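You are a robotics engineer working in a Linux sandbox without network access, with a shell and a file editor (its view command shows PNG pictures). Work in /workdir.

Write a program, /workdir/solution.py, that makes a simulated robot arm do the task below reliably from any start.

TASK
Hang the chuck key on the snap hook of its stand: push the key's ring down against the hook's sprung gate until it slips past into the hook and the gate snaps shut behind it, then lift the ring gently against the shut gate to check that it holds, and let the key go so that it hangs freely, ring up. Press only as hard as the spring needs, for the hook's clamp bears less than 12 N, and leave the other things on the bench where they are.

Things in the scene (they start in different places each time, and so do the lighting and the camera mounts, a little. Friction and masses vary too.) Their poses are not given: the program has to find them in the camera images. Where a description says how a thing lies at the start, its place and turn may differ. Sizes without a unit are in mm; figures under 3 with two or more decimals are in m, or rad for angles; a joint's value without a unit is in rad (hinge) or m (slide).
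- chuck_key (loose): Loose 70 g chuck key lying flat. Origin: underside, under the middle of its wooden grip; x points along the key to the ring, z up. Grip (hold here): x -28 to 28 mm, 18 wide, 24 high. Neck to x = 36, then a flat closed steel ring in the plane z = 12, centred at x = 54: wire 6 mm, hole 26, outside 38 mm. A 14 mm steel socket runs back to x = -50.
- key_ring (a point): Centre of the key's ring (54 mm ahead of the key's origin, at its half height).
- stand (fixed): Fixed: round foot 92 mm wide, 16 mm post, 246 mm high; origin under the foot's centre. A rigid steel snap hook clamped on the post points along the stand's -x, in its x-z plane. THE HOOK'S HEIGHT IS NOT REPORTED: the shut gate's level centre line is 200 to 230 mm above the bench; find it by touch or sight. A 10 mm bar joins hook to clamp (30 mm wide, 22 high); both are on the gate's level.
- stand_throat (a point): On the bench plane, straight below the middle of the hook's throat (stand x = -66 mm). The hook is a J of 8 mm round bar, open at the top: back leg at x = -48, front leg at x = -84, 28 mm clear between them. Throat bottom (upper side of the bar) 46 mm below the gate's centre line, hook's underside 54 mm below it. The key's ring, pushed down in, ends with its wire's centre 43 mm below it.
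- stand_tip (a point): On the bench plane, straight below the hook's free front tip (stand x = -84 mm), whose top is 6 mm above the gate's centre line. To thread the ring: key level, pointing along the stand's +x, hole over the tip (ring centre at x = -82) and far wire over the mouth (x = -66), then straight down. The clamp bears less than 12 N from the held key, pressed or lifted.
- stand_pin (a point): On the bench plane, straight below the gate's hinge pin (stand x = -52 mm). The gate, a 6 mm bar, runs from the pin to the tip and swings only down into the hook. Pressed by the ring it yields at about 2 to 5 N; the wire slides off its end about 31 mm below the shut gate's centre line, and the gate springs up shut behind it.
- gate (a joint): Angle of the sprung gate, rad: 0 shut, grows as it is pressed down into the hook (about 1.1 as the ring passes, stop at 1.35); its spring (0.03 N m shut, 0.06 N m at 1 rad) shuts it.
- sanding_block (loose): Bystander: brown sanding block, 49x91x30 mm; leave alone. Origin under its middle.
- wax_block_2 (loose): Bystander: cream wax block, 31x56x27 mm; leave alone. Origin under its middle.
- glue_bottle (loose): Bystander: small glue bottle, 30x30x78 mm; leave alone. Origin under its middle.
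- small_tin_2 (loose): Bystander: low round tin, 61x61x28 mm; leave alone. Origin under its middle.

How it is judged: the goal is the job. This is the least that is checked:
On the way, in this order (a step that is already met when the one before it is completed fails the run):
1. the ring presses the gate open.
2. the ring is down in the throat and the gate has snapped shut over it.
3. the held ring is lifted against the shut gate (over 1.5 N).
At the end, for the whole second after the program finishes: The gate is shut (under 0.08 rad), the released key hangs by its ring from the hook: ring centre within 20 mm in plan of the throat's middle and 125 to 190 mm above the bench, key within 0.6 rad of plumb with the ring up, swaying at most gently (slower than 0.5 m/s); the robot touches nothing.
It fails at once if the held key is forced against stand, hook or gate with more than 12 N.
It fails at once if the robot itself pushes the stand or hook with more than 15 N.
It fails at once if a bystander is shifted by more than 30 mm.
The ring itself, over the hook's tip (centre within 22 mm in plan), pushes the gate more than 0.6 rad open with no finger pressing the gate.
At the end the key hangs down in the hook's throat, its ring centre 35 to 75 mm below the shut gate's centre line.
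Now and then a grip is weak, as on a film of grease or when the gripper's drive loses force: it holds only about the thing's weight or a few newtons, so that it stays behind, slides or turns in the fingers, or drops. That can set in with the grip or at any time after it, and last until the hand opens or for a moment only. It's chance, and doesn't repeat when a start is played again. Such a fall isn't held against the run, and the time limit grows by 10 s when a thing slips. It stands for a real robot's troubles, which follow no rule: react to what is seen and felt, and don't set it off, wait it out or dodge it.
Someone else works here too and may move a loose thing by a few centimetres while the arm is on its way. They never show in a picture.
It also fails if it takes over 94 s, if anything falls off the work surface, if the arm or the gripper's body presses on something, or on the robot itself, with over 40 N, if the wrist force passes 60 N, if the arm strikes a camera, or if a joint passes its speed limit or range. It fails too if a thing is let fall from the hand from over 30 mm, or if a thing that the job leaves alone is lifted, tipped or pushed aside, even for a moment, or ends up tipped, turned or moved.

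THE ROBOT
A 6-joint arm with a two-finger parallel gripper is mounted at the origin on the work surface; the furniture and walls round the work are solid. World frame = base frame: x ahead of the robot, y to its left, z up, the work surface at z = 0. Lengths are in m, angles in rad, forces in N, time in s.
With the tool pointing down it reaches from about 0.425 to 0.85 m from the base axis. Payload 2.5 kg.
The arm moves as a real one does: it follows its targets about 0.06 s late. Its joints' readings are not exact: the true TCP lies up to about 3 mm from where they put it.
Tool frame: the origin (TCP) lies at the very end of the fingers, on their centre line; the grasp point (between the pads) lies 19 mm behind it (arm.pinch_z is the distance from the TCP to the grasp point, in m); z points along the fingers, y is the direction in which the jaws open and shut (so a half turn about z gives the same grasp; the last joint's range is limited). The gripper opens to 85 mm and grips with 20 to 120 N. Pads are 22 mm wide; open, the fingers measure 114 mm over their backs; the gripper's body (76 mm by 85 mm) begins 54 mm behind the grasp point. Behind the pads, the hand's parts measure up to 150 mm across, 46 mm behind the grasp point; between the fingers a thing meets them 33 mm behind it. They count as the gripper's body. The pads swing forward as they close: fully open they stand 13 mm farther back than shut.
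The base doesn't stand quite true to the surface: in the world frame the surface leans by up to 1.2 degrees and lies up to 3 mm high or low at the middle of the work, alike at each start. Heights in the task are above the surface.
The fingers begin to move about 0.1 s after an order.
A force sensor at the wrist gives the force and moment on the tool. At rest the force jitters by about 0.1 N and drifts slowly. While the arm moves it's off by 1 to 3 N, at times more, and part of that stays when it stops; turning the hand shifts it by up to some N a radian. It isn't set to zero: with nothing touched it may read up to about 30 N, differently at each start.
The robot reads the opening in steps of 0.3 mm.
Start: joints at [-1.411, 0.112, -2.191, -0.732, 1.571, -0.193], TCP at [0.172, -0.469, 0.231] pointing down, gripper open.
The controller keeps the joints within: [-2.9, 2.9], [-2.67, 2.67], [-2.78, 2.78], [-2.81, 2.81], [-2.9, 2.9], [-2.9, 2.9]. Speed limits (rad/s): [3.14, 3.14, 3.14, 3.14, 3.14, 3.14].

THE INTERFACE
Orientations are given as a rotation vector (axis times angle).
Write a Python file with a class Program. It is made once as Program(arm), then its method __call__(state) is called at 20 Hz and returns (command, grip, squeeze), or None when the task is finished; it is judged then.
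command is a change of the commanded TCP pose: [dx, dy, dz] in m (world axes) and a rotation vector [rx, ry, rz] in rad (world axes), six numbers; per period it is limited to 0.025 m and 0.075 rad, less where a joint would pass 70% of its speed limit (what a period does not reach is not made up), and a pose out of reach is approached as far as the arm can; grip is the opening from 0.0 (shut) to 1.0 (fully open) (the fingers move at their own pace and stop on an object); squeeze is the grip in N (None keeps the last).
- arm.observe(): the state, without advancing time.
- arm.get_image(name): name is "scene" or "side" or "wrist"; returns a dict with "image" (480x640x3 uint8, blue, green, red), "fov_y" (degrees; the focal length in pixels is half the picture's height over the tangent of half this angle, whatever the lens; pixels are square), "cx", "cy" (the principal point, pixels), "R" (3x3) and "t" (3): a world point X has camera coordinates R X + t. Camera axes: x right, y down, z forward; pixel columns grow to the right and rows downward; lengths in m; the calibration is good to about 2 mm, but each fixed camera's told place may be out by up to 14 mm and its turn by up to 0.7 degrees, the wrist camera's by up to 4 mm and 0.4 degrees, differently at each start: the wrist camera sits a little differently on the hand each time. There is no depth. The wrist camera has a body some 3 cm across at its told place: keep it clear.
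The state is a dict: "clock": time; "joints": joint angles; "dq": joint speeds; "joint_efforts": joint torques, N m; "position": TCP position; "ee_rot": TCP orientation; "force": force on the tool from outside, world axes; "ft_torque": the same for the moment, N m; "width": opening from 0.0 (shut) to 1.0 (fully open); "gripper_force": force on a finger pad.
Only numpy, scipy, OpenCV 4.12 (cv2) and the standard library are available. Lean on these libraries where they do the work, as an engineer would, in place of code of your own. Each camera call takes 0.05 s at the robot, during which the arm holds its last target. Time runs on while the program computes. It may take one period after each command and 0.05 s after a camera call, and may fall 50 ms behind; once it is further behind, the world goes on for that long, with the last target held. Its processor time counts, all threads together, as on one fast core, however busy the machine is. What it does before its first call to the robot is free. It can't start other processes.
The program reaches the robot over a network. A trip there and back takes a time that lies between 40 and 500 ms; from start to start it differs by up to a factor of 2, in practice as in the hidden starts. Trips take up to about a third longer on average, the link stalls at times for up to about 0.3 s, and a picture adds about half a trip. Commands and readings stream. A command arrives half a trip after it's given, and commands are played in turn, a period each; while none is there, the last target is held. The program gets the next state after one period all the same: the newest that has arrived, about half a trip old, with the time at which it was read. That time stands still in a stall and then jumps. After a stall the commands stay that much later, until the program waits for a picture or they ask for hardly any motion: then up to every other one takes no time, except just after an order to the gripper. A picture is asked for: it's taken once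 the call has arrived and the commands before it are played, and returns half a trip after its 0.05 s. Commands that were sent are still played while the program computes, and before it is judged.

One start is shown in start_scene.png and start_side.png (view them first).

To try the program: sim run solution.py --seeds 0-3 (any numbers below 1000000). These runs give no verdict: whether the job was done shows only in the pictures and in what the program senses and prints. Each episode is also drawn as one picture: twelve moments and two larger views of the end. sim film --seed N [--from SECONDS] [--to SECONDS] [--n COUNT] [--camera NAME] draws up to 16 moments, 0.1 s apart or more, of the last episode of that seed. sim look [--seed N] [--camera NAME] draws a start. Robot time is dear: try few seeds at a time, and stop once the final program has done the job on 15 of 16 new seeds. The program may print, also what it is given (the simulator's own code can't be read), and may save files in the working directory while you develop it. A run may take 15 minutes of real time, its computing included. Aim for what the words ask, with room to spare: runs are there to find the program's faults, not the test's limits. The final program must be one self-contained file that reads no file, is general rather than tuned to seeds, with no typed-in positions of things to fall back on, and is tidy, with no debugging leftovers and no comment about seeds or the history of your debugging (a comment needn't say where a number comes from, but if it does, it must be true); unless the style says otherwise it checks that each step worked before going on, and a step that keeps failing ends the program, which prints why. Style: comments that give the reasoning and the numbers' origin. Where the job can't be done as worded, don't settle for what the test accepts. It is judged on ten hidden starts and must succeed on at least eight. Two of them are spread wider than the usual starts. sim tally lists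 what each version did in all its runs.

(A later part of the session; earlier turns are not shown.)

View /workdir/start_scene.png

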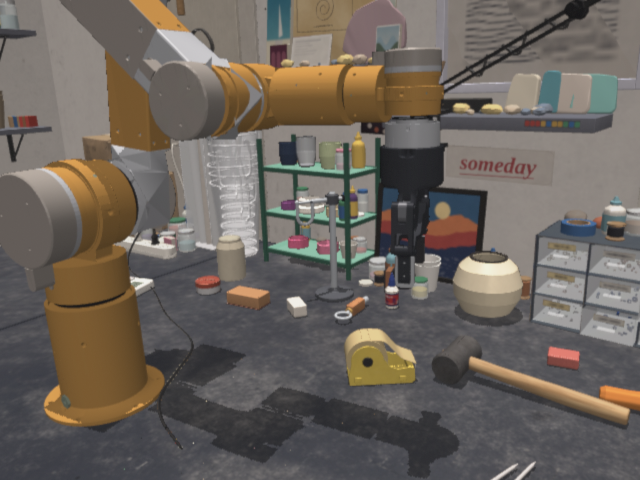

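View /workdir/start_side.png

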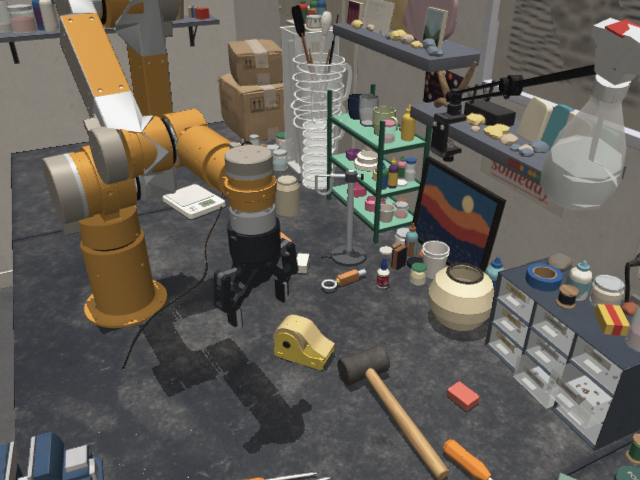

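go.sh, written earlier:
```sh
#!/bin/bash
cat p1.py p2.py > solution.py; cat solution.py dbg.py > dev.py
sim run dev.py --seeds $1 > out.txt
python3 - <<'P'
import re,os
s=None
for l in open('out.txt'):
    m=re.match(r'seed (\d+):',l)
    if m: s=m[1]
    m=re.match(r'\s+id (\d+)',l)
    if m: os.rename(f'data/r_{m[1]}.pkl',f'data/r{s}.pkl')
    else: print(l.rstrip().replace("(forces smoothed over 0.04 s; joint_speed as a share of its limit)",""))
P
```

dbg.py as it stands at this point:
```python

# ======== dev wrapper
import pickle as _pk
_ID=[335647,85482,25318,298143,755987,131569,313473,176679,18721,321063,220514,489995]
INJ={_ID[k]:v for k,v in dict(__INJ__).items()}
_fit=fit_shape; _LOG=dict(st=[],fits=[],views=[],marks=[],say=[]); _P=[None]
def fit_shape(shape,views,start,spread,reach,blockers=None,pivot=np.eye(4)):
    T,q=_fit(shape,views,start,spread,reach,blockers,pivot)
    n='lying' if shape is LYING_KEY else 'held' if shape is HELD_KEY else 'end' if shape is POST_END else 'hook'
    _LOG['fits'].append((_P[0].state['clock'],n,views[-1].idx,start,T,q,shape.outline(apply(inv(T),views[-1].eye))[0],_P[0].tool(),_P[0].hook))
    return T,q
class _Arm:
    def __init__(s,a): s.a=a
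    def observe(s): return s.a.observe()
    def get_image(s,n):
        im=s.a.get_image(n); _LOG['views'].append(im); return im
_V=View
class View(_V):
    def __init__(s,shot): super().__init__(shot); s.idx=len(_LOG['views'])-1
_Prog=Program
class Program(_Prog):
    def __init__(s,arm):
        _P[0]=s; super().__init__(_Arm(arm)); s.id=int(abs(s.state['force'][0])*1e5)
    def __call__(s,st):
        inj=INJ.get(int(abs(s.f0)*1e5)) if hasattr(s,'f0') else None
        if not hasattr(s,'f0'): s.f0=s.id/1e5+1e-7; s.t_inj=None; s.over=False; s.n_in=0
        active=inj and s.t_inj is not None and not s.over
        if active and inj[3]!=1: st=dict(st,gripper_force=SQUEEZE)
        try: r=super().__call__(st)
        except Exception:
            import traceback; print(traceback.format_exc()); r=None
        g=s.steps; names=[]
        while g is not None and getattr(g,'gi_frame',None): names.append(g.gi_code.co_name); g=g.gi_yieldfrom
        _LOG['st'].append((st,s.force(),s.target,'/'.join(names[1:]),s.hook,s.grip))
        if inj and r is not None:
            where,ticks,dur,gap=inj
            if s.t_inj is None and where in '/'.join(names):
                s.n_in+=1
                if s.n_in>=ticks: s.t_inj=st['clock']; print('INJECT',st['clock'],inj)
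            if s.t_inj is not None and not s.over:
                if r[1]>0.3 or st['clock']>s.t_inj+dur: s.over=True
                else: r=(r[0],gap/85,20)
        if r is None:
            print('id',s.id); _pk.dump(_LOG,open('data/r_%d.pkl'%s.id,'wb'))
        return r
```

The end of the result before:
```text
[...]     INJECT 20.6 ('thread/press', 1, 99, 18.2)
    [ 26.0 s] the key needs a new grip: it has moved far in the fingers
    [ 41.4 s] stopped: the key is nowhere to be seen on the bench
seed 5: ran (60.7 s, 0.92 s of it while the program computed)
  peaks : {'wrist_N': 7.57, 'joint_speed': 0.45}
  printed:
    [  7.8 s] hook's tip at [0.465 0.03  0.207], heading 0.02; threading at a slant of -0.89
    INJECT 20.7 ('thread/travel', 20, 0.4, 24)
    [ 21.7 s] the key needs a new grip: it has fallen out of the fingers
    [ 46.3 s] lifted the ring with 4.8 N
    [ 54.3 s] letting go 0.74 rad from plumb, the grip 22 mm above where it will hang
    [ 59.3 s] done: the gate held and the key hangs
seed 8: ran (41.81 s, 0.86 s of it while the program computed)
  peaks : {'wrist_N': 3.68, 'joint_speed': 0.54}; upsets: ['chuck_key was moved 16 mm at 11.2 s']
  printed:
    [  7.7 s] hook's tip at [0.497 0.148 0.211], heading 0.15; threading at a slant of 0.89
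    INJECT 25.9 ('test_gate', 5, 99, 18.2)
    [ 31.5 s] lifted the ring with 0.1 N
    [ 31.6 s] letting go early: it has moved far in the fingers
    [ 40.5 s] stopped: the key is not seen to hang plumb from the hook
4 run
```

```bash
cd /workdir; python3 - <<'E'
import pickle,cv2,numpy as np
rows=[]
for s,ks in ((0,(-3,-2,-1,-1)),(4,(11,12,13,14)),(4,(15,16,17,18)),(5,(11,12,13,14)),(8,(13,14,15,-1))):
    V=pickle.load(open(f'data/r{s}.pkl','rb'))['views']
    rows.append(np.hstack([cv2.resize(V[min(k,len(V)-1)]['image'],None,fx=.75,fy=.75) for k in ks]))
cv2.imwrite('m2.png',np.vstack(rows))
E
python3 an.py 0 fits | tail -4; python3 an.py 0 21 24 6;python3 an.py 4 fits | sed -n '9,14p'; python3 an.py 5 fits | sed -n '9,17p';python3 an.py 8 fits | sed -n '12,40p'
```

View /workdir/m2.png

```text
 37.2 v18 held  q=0.68 [ 54.4   1.   -2.2   1.7  -1.  179.8] d [ 0.1  0.3 -0.5] [  4.2   0.3 -42.5  39.1 -42.6  -0.1]
 37.2 v18 hook  q=0.75 [511.3  70.2 215.2   9.8   0.4   0.5] d [0.2 0.1 0.6] 
 38.9 v19 held  q=0.73 [ 54.3   1.   -1.8   1.7  -1.5 179.8] d [ 0.2  0.2 -0.4] [  7.1   0.3 -45.6  39.  -57.1  -0.1]
 38.9 v19 hook  q=0.82 [511.5  69.9 215.7   9.9   0.4   0.5] d [ 0.2 -0.2  0.5] 
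21.00 [ 1.3  0.3 71.5 39.   0. ] F [0. 0. 0.] e [  0.3   0.2 -10.1] w15.7 g95 thread/travel/move/follow
21.29 [ 1.7  0.  47.3 39.   0. ] F [ 0.7  1.2 -0.9] e [ 0.3  0.1 -7.2] w15.7 g95 thread/travel/move/follow
21.60 [ 2.3  1.5 40.2 39.  -0.2] F [ 0.9  1.1 -0.5] e [-0.  -0.  -0.1] w15.7 g95 thread/move/follow
22.05 [ 2.8  1.4 40.  39.  -0.3] F [0.6 0.3 1.1] e [ -0.6  -0.6 -10.4] w15.7 g95 thread/move/follow
22.35 [ 1.7  1.1 19.7 39.1 -0. ] F [ 0.5  1.  -0.6] e [ 0.4 -0.9 -4.4] w15.7 g95 thread/move/follow
22.65 [ 2.2  0.3 15.5 39.  -0. ] F [ 0.7 -0.1  0.2] e [-0.2 -0.3 -0.5] w15.7 g95 thread/move/settle
23.09 [ 2.2  0.4 15.6 39.  -0.1] F [ 0.9 -0.1  0.3] e [-0.1 -0.1 -1.9] w15.7 g95 thread/feel/move/follow
23.38 [ 2.   0.4 11.7 39.  -0.1] F [ 0.7  0.  -0. ] e [ 0.  -0.2 -3.7] w15.7 g95 thread/feel/move/follow
23.69 [ 2.1  0.4  5.6 39.  -0. ] F [-0.4 -0.3  0.5] e [-0.  -0.2 -3.4] w15.7 g95 thread/feel/move/follow
23.98 [ 2.5  0.1  0.7 39.  -0.1] F [ 0.3 -0.   2.8] e [-0.5 -0.1 -4.2] w15.7 g96 thread/feel/move/follow
 19.7 v10 held  q=0.73 [ 54.3  -1.3  -6.    0.2  -1.  179.9] d [ 0.1 -0.2 -0.6] [ 2.  -0.3 39.  42.   0.6  0. ]
 19.7 v10 hook  q=0.58 [503.2  -8.1 217.2   1.5   1.4   0.4] d [-1.2 -0.2 -0. ] 
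 20.7 v11 held  q=0.71 [ 54.3  -1.2  -5.9   0.2  -1.  179.9] d [ 0.  -0.  -0.1] [ 2.4  0.2 15.3 42.   0.1 -0.1]
 20.7 v11 hook  q=0.48 [503.3  -8.1 217.4   1.5   1.4   0.4] d [ 0.1 -0.   0.2] 
 22.5 v12 held  q=0.08 [ 53.3  -1.   -7.4   0.3   0.4 179.9] d [-0.6 -0.9  1.5] [ 1.3 -1.  -6.6 42.  -1.5  0. ]
 22.5 v12 held  q=0.09 [ 26.9  -1.4 -53.2   0.1  58.4 179.8] d [-2.5 -2.4  1.4] [-19.1 -19.   38.7  42.  -59.5   0. ]
 20.6 v10 held  q=0.65 [ 54.4   0.1  -7.    0.4  -0.7 180. ] d [-0.1 -0.2 -1. ] [  2.   -0.3  38.7 -51.1   1.   -0. ]
 20.6 v10 hook  q=0.43 [463.7  26.9 207.5   1.4   0.4   0.6] d [-1.4 -3.2  0.1] 
 28.0 v14 lying q=0.87 [431.4 -19.5   7.7 116.8  -0.3  -0.2] d [ 0.1  0.9 -4.3] 
 29.6 v15 lying q=0.84 [431.8 -19.8   7.8 116.3  -0.2  -0.2] d [ 0.4 -0.3  0.1] 
 31.2 v16 lying q=0.87 [431.9 -20.    8.4 116.4  -0.2  -0.2] d [ 0.1 -0.2  0.6] 
 31.8 v17 held  q=0.95 [ 53.2  -0.2  -6.6   0.4   0.2 180. ] d [-0.2 -0.   0.1] [ -31.6  -48.2 -198.5  114.5    0.5   -0.2]
 33.0 v18 held  q=0.85 [ 53.2  -0.1  -6.3   0.4  -0.2 180. ] d [ 0.   0.  -0.4] [ -31.9  -48.  -173.6  114.5    0.9   -0.2]
 38.0 v19 held  q=0.66 [ 53.1  -0.   -5.8   0.5  -0.6 180. ] d [-0.2  0.  -0.4] [  1.5   0.1  39.1 -51.1   0.4  -0. ]
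 38.0 v19 hook  q=0.55 [463.4  26.9 208.1   1.4   0.4   0.6] d [-0.3  0.   0.6] 
 21.9 v11 hook  q=0.50 [495.4 146.3 210.7   8.4   1.1  -0.1] d [-0.3 -0.   0.5] 
 23.6 v12 held  q=0.85 [ 53.4  -2.2  -5.2   0.7  -0.6 179.9] d [-0.1  0.1  0. ] [ 1.4  0.1 -8.7 51.1  0.1  0.1]
 25.7 v13 held  q=0.84 [ 53.4  -2.2  -4.9   0.7  -0.9 179.9] d [ 0.   0.1 -0.3] [  2.    0.1 -41.5  51.    0.3   0. ]
 31.6 v14 held  q=0.07 [ 52.   -2.2  -5.7   0.7  -0.1 179.9] d [-0.8 -1.3  0.8] [ 0.7 -1.1  0.7 51.  -0.8  0. ]
 31.6 v14 held  q=0.10 [ 24.6  -2.7 -54.8   0.5  60.1 179.8] d [-2.5 -4.1  4.1] [-17.  -23.   49.4  51.  -61.   -0. ]
 31.6 v14 held  q=0.16 [ 38.3  -2.4 -38.2   0.6  40.6 179.9] d [ 0.2  0.6 -5.6] [ -8.2 -12.1  33.   51.  -41.5  -0. ]
 31.6 v14 held  q=0.13 [ 47.3  -2.4 -31.    0.6  29.9 179.9] d [ 1.2  2.5 -4.5] [ -2.6  -5.   25.9  51.  -30.8  -0. ]
 31.6 v14 held  q=0.12 [ 44.2  -2.4 -28.5   0.6  24.2 179.9] d [-2.7 -4.6  2.5] [ -4.4  -7.4  23.4  51.  -25.1  -0. ]
 31.6 v14 held  q=0.12 [ 56.2  -2.1 -17.2   0.7  11.5 179.9] d [1.9 3.2 1.6] [  3.4   2.   12.3  51.  -12.4   0. ]
 31.6 v14 held  q=0.08 [ 54.2  -2.3  -4.9   0.7  -1.  179.9] d [0.3 0.7 0. ] [ 2.1  0.7 -0.1 51.   0.1  0. ]
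 31.6 v14 held  q=0.08 [ 43.3  -2.1   3.7   0.7 -12.3 179.9] d [-4.3 -7.8  2.2] [-4.5 -7.9 -8.8 51.  11.4  0. ]
 31.6 v14 held  q=0.09 [ 55.6  -2.   16.3   0.7 -21.9 179.9] d [ 3.5  5.8 -0.2] [  3.3   1.9 -21.2  51.   21.    0. ]
 31.6 v14 held  q=0.08 [ 51.   -2.2  24.4   0.7 -30.8 179.9] d [3.8 6.5 1.1] [  0.4  -1.5 -29.4  51.   29.9   0. ]
 31.6 v14 held  q=0.03 [ 53.3  -2.1  32.6   0.8 -36.1 179.9] d [ 8.6 14.5  1. ] [  2.    0.3 -37.6  51.   35.2   0. ]
 31.6 v14 held  q=0.09 [ 25.2  -2.6  39.1   0.8 -59.3 179.9] d [-1.5 -2.3  1. ] [-15.8 -21.3 -44.5  51.   58.4   0. ]
 31.6 v14 held  q=0.09 [ 26.3  -2.6  46.1   0.8 -63.5 179.8] d [ 4.   7.  -1.2] [-15.  -20.4 -51.5  51.   62.5   0. ]
```

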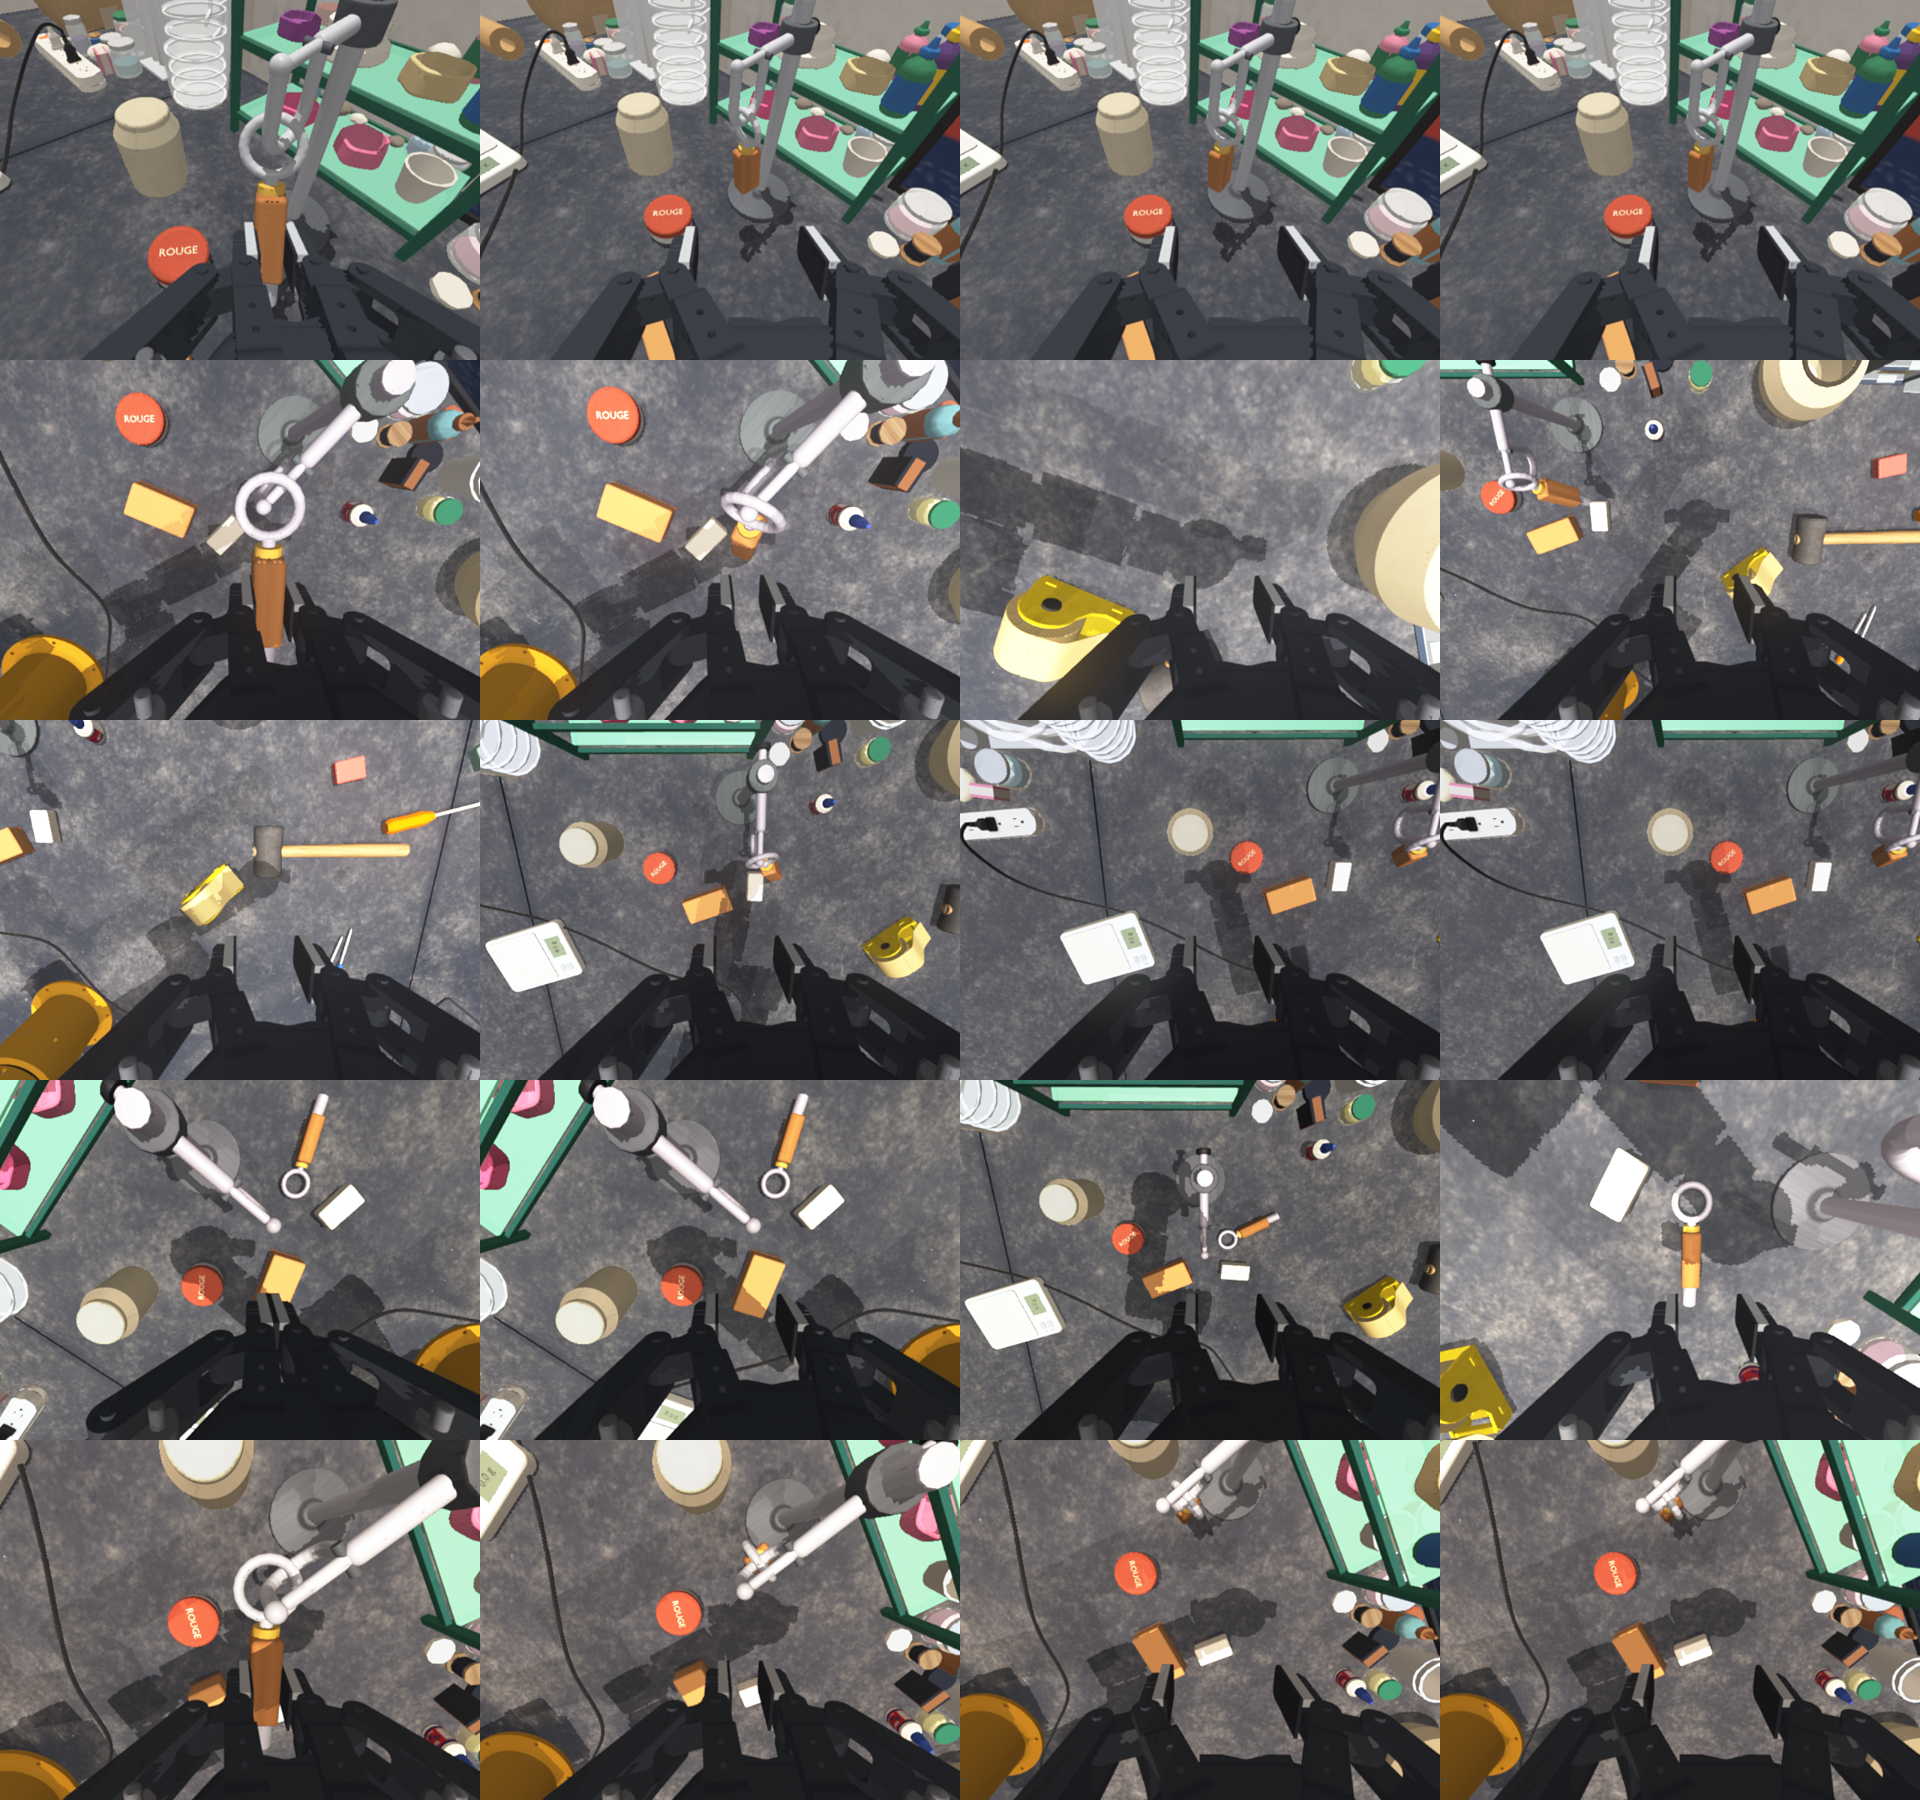

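```bash
cd /workdir; sim film --seed 0 --from 19.4 --to 24 --n 12 --camera side
```

```bash
cd /workdir; sed -i "s/^        if r is None:\$/        if r is None or len(_LOG['views'])!=getattr(s,'nv',0):\n            s.nv=len(_LOG['views']); t_=0\n        if r is None:/" dbg.py; ./go.sh 12-23 | grep -v drawn
```

```text
picture: /workdir/pics/part_2_0.png
```

```text
seed 12: ran (45.08 s, 0.54 s of it while the program computed)
  peaks : {'wrist_N': 6.72, 'joint_speed': 0.57}
  printed:
    [  7.6 s] hook's tip at [0.525 0.106 0.22 ], heading -0.40; threading at a slant of -0.52
    [ 29.8 s] lifted the ring with 4.7 N
    [ 39.4 s] letting go 0.57 rad from plumb, the grip 12 mm above where it will hang
    [ 43.8 s] done: the gate held and the key hangs
seed 13: ran (47.89 s, 0.77 s of it while the program computed)
  peaks : {'wrist_N': 7.78, 'joint_speed': 0.7}; upsets: ['chuck_key was moved 32 mm at 10.3 s']
  printed:
    [  7.6 s] hook's tip at [0.511 0.046 0.217], heading 0.17; threading at a slant of 0.63
    [ 12.1 s] the key is 34 mm from where it was seen; reaching again
    [ 32.7 s] lifted the ring with 4.8 N
    [ 42.4 s] letting go 0.57 rad from plumb, the grip 13 mm above where it will hang
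    [ 46.6 s] done: the gate held and the key hangs
seed 14: ran (46.47 s, 0.72 s of it while the program computed)
  peaks : {'wrist_N': 7.2, 'joint_speed': 0.47}
  printed:
    [  7.8 s] hook's tip at [ 0.529 -0.02   0.22 ], heading 0.25; threading at a slant of 0.52
    [ 31.3 s] lifted the ring with 4.5 N
    [ 40.9 s] letting go 0.57 rad from plumb, the grip 12 mm above where it will hang
    [ 45.1 s] done: the gate held and the key hangs
seed 15: ran (45.72 s, 0.63 s of it while the program computed)
  peaks : {'wrist_N': 7.07, 'joint_speed': 0.52}
  printed:
    [  8.0 s] hook's tip at [0.489 0.059 0.22 ], heading -0.80; threading at a slant of -0.52
    [ 30.4 s] lifted the ring with 4.9 N
    [ 40.2 s] letting go 0.57 rad from plumb, the grip 12 mm above where it will hang
    [ 44.4 s] done: the gate held and the key hangs
seed 16: ran (47.12 s, 0.53 s of it while the program computed)
  peaks : {'wrist_N': 6.44, 'joint_speed': 0.41}; upsets: ['chuck_key was moved 20 mm at 10.7 s']
  printed:
    [  7.5 s] hook's tip at [0.48  0.076 0.225], heading -0.38; threading at a slant of -0.58
    [ 12.7 s] the key is 26 mm from where it was seen; reaching again
    [ 31.6 s] lifted the ring with 4.3 N
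    [ 41.4 s] letting go 0.57 rad from plumb, the grip 12 mm above where it will hang
    [ 45.8 s] done: the gate held and the key hangs
seed 17: ran (51.04 s, 0.81 s of it while the program computed)
  peaks : {'wrist_N': 6.4, 'joint_speed': 0.45}
  printed:
    [  7.6 s] hook's tip at [ 0.532 -0.022  0.211], heading -0.09; threading at a slant of 0.84
    [ 15.8 s] the key needs a new grip: it has fallen out of the fingers
    [ 35.3 s] lifted the ring with 4.5 N
    [ 44.6 s] letting go 0.61 rad from plumb, the grip 16 mm above where it will hang
    [ 49.7 s] done: the gate held and the key hangs
seed 18: ran (52.98 s, 0.94 s of it while the program computed)
  peaks : {'wrist_N': 6.01, 'joint_speed': 0.45}; upsets: ['chuck_key was moved 35 mm at 10.6 s']
  printed:
    [  7.5 s] hook's tip at [0.429 0.148 0.22 ], heading -0.47; threading at a slant of -0.52
    [ 11.6 s] the key is 35 mm from where it was seen; reaching again
    [ 17.4 s] the key needs a new grip: it has fallen out of the fingers
    [ 37.8 s] lifted the ring with 4.3 N
    [ 47.5 s] letting go 0.57 rad from plumb, the grip 12 mm above where it will hang
    [ 51.6 s] done: the gate held and the key hangs
seed 19: ran (45.18 s, 0.63 s of it while the program computed)
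  peaks : {'wrist_N': 4.46, 'joint_speed': 0.51}
  printed:
    [  7.6 s] hook's tip at [0.488 0.023 0.22 ], heading -0.20; threading at a slant of -0.84
    [ 29.2 s] lifted the ring with 3.5 N
    [ 38.9 s] letting go 0.57 rad from plumb, the grip 14 mm above where it will hang
    [ 43.8 s] done: the gate held and the key hangs
seed 20: ran (47.91 s, 0.67 s of it while the program computed)
  peaks : {'wrist_N': 6.42, 'joint_speed': 0.49}; upsets: ['chuck_key was moved 26 mm at 10.0 s']
  printed:
    [  7.9 s] hook's tip at [ 0.453 -0.069  0.202], heading -0.40; threading at a slant of -0.89
    [ 11.4 s] the key is 27 mm from where it was seen; reaching again
    [ 31.4 s] lifted the ring with 4.4 N
    [ 41.1 s] letting go 0.57 rad from plumb, the grip 14 mm above where it will hang
    [ 46.5 s] done: the gate held and the key hangs
seed 21: ran (57.82 s, 1.4 s of it while the program computed)
  peaks : {'wrist_N': 5.06, 'joint_speed': 0.47}
  printed:
    [  7.7 s] hook's tip at [0.453 0.104 0.211], heading -0.39; threading at a slant of -0.52
    [ 15.5 s] the key is 5 mm from where it was seen; reaching again
    [ 20.5 s] the key is 5 mm from where it was seen; reaching again
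    [ 42.1 s] lifted the ring with 3.6 N
    [ 51.8 s] letting go 0.61 rad from plumb, the grip 14 mm above where it will hang
    [ 56.5 s] done: the gate held and the key hangs
seed 22: ran (42.42 s, 0.58 s of it while the program computed)
  peaks : {'wrist_N': 6.0, 'joint_speed': 0.4}
  printed:
    [  8.4 s] hook's tip at [ 0.437 -0.005  0.222], heading 0.35; threading at a slant of 0.79
    [ 28.1 s] lifted the ring with 4.6 N
    [ 37.9 s] letting go 0.44 rad from plumb, the grip 9 mm above where it will hang
    [ 41.1 s] done: the gate held and the key hangs
seed 23: ran (45.9 s, 0.68 s of it while the program computed)
  peaks : {'wrist_N': 6.6, 'joint_speed': 0.4}; upsets: ['chuck_key was moved 27 mm at 9.9 s']
  printed:
    [  7.7 s] hook's tip at [0.477 0.02  0.206], heading 0.08; threading at a slant of 0.94
    [ 11.2 s] the key is 27 mm from where it was seen; reaching again
    [ 29.7 s] lifted the ring with 4.4 N
    [ 39.4 s] letting go 0.57 rad from plumb, the grip 15 mm above where it will hang
    [ 44.5 s] done: the gate held and the key hangs
12 run
```

View /workdir/pics/part_2_0.png

```bash
cd /workdir; python3 an.py 21 fits 4 | head -20; python3 an.py 17 13.8 16 2; python3 an.py 7 21.5 25 3;  python3 - <<'E'
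import pickle,numpy as np
L=pickle.load(open('data/r13.pkl','rb'))['st']
i=np.argmax([abs(r[0]['dq']).max() for r in L]);print(L[i][0]['clock'],L[i][0]['dq'],L[i][3])
E
```

View /workdir/m.png

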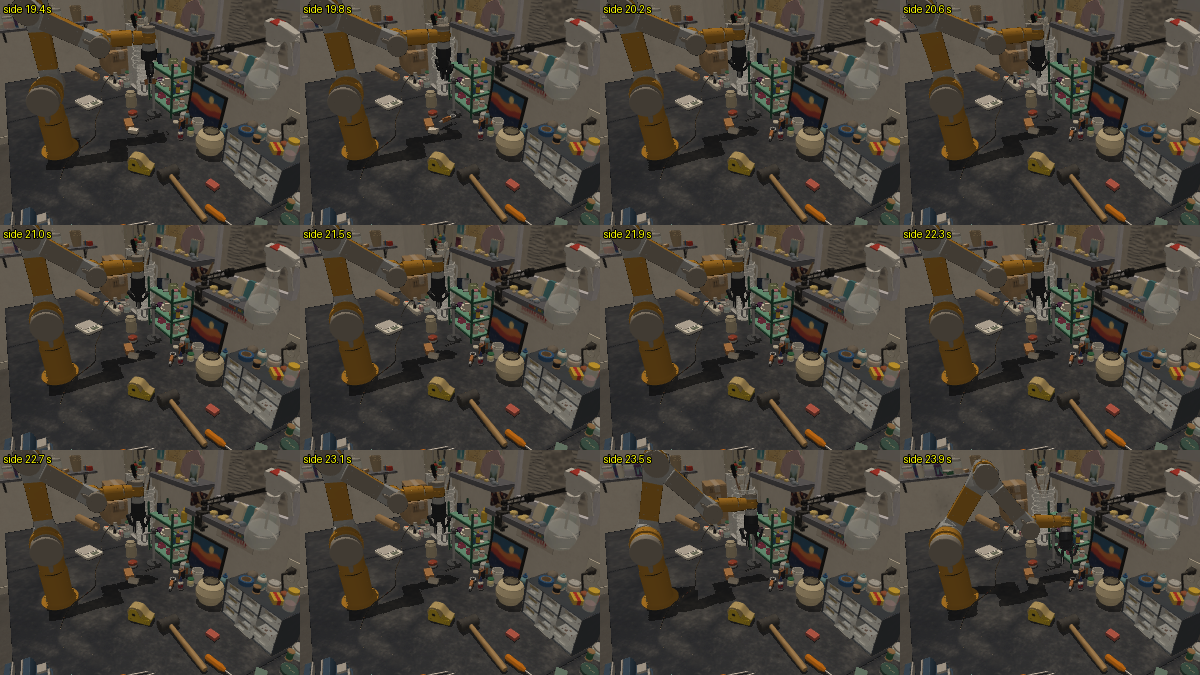

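```text
  7.7 v3 hook  q=0.59 [452.8 103.6 211.1 -22.1   0.6  -0.3] d [-1.3  0.1 -2.9] 
  7.7 v3 end   q=0.50 [453.3 103.1 242.3 -22.1   0.6  -0.3] d [ 0.1 -0.5 -3.7] 
  7.7 v3 hook  q=0.60 [452.9 103.6 211.3 -22.2   1.   -0.3] d [0.1 0.  0.2] 
 12.3 v5 lying q=0.92 [ 497.9 -286.8    9.3  -89.2   -0.1   -0.4] d [ 0.2  1.4 -2.7] 
 13.8 v6 lying q=0.66 [ 497.7 -287.3   11.4  -86.5    0.1    0. ] d [-0.3 -0.5  2.2] 
 13.8 v6 lying q=0.73 [ 497.5 -287.5   13.4  -87.2    2.6   -5.7] d [-0.4 -0.7  4.1] 
 15.5 v7 lying q=0.90 [ 497.9 -287.3   11.2  -89.2    0.    -0.2] d [ 0.2 -0.1 -0.2] 
 17.4 v8 lying q=0.85 [ 498.  -286.7    9.3  -89.    -0.1   -0.2] d [ 0.2  0.6 -1.9] 
 18.9 v9 lying q=0.66 [ 497.7 -287.3   11.6  -86.5    0.1    0.1] d [-0.4 -0.6  2.3] 
 18.9 v9 lying q=0.73 [ 497.5 -287.5   13.2  -87.1    2.8   -5.3] d [-0.5 -0.8  4. ] 
 20.5 v10 lying q=0.90 [ 497.8 -287.4   11.3  -89.2   -0.    -0.1] d [ 0.2 -0.  -0.3] 
 22.4 v11 lying q=0.85 [ 498.  -286.7    9.4  -89.    -0.1   -0.3] d [ 0.2  0.6 -1.9] 
 23.9 v12 lying q=0.67 [ 497.7 -287.3   11.5  -86.5    0.1    0.1] d [-0.3 -0.6  2.1] 
 23.9 v12 lying q=0.89 [ 497.7 -287.3   11.5  -89.2   -0.5   -0.2] d [-0.3 -0.5  2.1] 
 25.5 v13 lying q=0.90 [ 497.8 -287.4   11.2  -89.2   -0.1   -0.2] d [ 0.1 -0.1 -0.3] 
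 26.2 v14 held  q=0.62 [ 54.2   0.4  -2.4   0.9   0.  180. ] d [-0.8 -0.2  1.3] [ 193.9 -343.9 -196.3  -67.9    0.1   18.3]
 27.3 v15 held  q=0.64 [ 54.2   0.4  -2.5   1.    0.1 180. ] d [-0.1  0.   0.1] [ 186.3 -346.9 -172.5  -68.     0.    18.3]
 31.4 v16 held  q=0.49 [ 54.2   0.9  -1.1   1.1  -1.4 180. ] d [-0.4 -0.3 -1.5] [  1.7  -0.5  38.  -30.2   1.5  -0. ]
 31.4 v16 held  q=0.08 [ 25.5  -0.1 -51.9   1.   58.6 180. ] d [-2.3  2.9  4. ] [-22.8  14.2  88.9 -30.  -58.4  -0.1]
 31.4 v16 held  q=0.19 [  45.3    0.8  -47.7    1.2   48.6 -179.9] d [ 4.3 -6.4  6.3] [ -5.9   3.8  84.7 -30.2 -48.4   0.1]
13.83 [ 407.3 -259.6    7.5] F [0. 0. 0.] e [ 0.6 -0.3  0.2] w36.0 g0 pick/reach_for_key/feel/settle
13.93 [ 407.2 -259.6    7.5] F [ 0. -0.  0.] e [ 0.6 -0.3  0.2] w36.0 g0 pick/close_on_key
14.22 [ 407.3 -259.6    7.5] F [0.1 0.1 0. ] e [ 0.6 -0.3  0.2] w36.0 g0 pick/close_on_key
14.32 [ 407.3 -259.6    7.5] F [ 0.2 -0.  -0.1] e [ 0.6 -0.2  0.2] w28.9 g0 pick/close_on_key
14.42 [ 407.5 -259.8    7.9] F [0.1 0.2 0.9] e [ 0.4 -0.  -0.2] w16.5 g53 pick/close_on_key
14.52 [ 407.6 -259.9    7.9] F [0.4 0.  4. ] e [ 0.3 -0.  -0.2] w16.5 g53 pick/close_on_key/wait
14.73 [ -91.5 -195.6 -196.4   76.3    0.1] F [0.2 0.6 0.6] e [ 0.6 -0.2  0.5] w17.8 g3 pick/travel/move/follow
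14.79 [ -91.5 -195.6 -196.4   76.3    0.1] F [0.5 0.6 0.1] e [ 0.6 -0.2  3. ] w17.8 g2 pick/travel/move/follow
14.93 [ -91.2 -195.8 -195.8   76.3    0.2] F [0.2 0.2 0. ] e [0.2 0.1 8.2] w17.8 g2 pick/travel/move/follow
15.03 [ -91.4 -195.7 -195.7   76.3    0.1] F [ 0.5 -0.2 -0.4] e [ 0.4 -0.1 15.7] w17.8 g2 pick/travel/move/follow
15.13 [ -91.7 -195.4 -192.8   76.3    0.1] F [1.  0.1 0.1] e [ 0.7 -0.4 18.7] w17.8 g2 pick/travel/move/follow
15.23 [ -91.6 -195.4 -186.1   76.3    0.1] F [-0.2  0.9  0.2] e [ 0.7 -0.3 14.4] w17.8 g1 pick/travel/move/follow
15.33 [ -91.2 -195.7 -177.7   76.3    0.2] F [ 0.6 -0.3  0.4] e [0.3 0.  6.4] w12.4 g0 pick/travel/move/follow
15.43 [ -90.8 -196.  -172.1   76.3    0.2] F [ 0.5 -0.1  1. ] e [-0.   0.3  0.7] w0.3 g0 pick/travel/settle
15.53 [ -91.1 -195.8 -170.7   76.3    0.2] F [0.2 0.  0.5] e [ 0.2  0.1 -0.7] w0.0 g0 pick/travel/settle
15.63 [ -91.4 -195.5 -171.    76.3    0.2] F [0.2 0.1 0.3] e [0. 0. 0.] w0.0 g0 put_down/wait
15.88 [ -91.4 -195.5 -171.    76.3    0.2] F [0.2 0.2 0.2] e [-0.  0. -0.] w0.0 g0 put_down/wait
15.98 [ -91.4 -195.6 -170.9   76.3    0.2] F [0.2 0.1 0.4] e [-0.1  0.1 -0.1] w7.1 g0 put_down/wait
21.58 [ 189.  -365.9 -157.1  -40.7    0.3] F [0. 0. 0.] e [-0.2  0.  -0.3] w36.0 g0 pick/reach_for_key/feel/mean_force
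21.73 [ 189.  -365.9 -156.9  -40.7    0.3] F [ 0.   0.1 -0.2] e [-0.3  0.1 -2. ] w36.0 g0 pick/reach_for_key/feel/move/follow
21.88 [ 189.2 -366.  -156.9  -40.7    0.3] F [ 0.3 -0.1  0.3] e [-0.4  0.1 -7.3] w36.0 g0 pick/reach_for_key/feel/move/follow
22.03 [ 189.  -365.9 -162.   -40.7    0.3] F [-0.4 -0.1  0.3] e [-0.2 -0.1 -8.1] w36.0 g0 pick/reach_for_key/feel/move/follow
22.18 [ 188.7 -365.9 -168.8  -40.7    0.3] F [-0.4 -0.1  0.1] e [ 0.  -0.4 -7.1] w36.0 g0 pick/reach_for_key/feel/move/follow
22.33 [ 188.8 -366.  -174.7  -40.7    0.3] F [ 0.1 -0.4  0.6] e [-0.1 -0.4 -7.1] w36.0 g0 pick/reach_for_key/feel/move/follow
22.48 [ 188.8 -366.1 -180.5  -40.7    0.3] F [ 0.1 -0.9  0.2] e [-0.1 -0.4 -7. ] w36.0 g0 pick/reach_for_key/feel/move/follow
22.63 [ 188.8 -366.1 -186.4  -40.7    0.3] F [0.8 0.  0.2] e [-0.2 -0.4 -4.1] w36.0 g0 pick/reach_for_key/feel/move/follow
22.78 [ 188.5 -366.1 -190.5  -40.7    0.4] F [ 0.3  0.1 -0.3] e [ 0.1 -0.6 -0. ] w36.0 g0 pick/reach_for_key/feel/settle
22.93 [ 525.2 -309.2    2.8] F [-0.2  0.   0.6] e [-0.3 -0.3 -0.2] w36.0 g0 pick/close_on_key
23.29 [ 525.  -309.4    2.7] F [-0.2 -0.3 -0.2] e [-0.1 -0.1 -0.1] w36.0 g0 pick/close_on_key
23.44 [ 525.  -309.4    2.7] F [-0.8 -0.9  1.5] e [-0.1 -0.1 -0.2] w17.8 g3 pick/close_on_key
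23.59 [ 189.1 -366.7 -189.4  -40.8    0.3] F [ 0.4 -0.2  0.1] e [-0.2  0.1 -0.3] w16.8 g52 pick/travel/move/follow
23.90 [ 189.  -366.7 -189.6  -40.8    0.3] F [ 0.4 -0.  -0.1] e [-0.1  0.   2.2] w17.5 g16 pick/travel/move/follow
24.05 [ 188.8 -366.6 -188.2  -40.8    0.3] F [-0.  -0.2 -1.3] e [ 0.  -0.1  9. ] w17.5 g16 pick/travel/move/follow
24.20 [ 188.7 -366.6 -181.2  -40.8    0.4] F [ 0.3 -0.3 -0.5] e [ 0.1 -0.2 11.8] w17.5 g16 pick/travel/move/follow
24.35 [ 189.7 -366.7 -169.3  -40.8    0.2] F [ 0.3 -0.6  0.4] e [-0.6  0.4  4.3] w17.5 g16 pick/travel/move/follow
24.50 [ 189.7 -366.7 -164.1  -40.8    0.2] F [-0.1 -0.3 -0.4] e [-0.5  0.3 -0.7] w17.5 g16 pick/travel/settle
24.65 [ 189.  -366.5 -164.5  -40.8    0.3] F [-0.4  0.2 -0.8] e [ 0.1 -0.1 -0.3] w17.5 g16 pick/travel/settle
24.95 [ 189.  -366.3 -164.3  -40.7    0.2] F [ 0.2 -0.2 -0.4] e [ 0.1 -0.1 -0. ] w17.5 g22 put_down/feel/move/follow
12.6417 [-0.3100732  -0.82763697  0.61307705  2.18947813  0.18342369 -0.27954391] pick/reach_for_key/travel/move/follow
```

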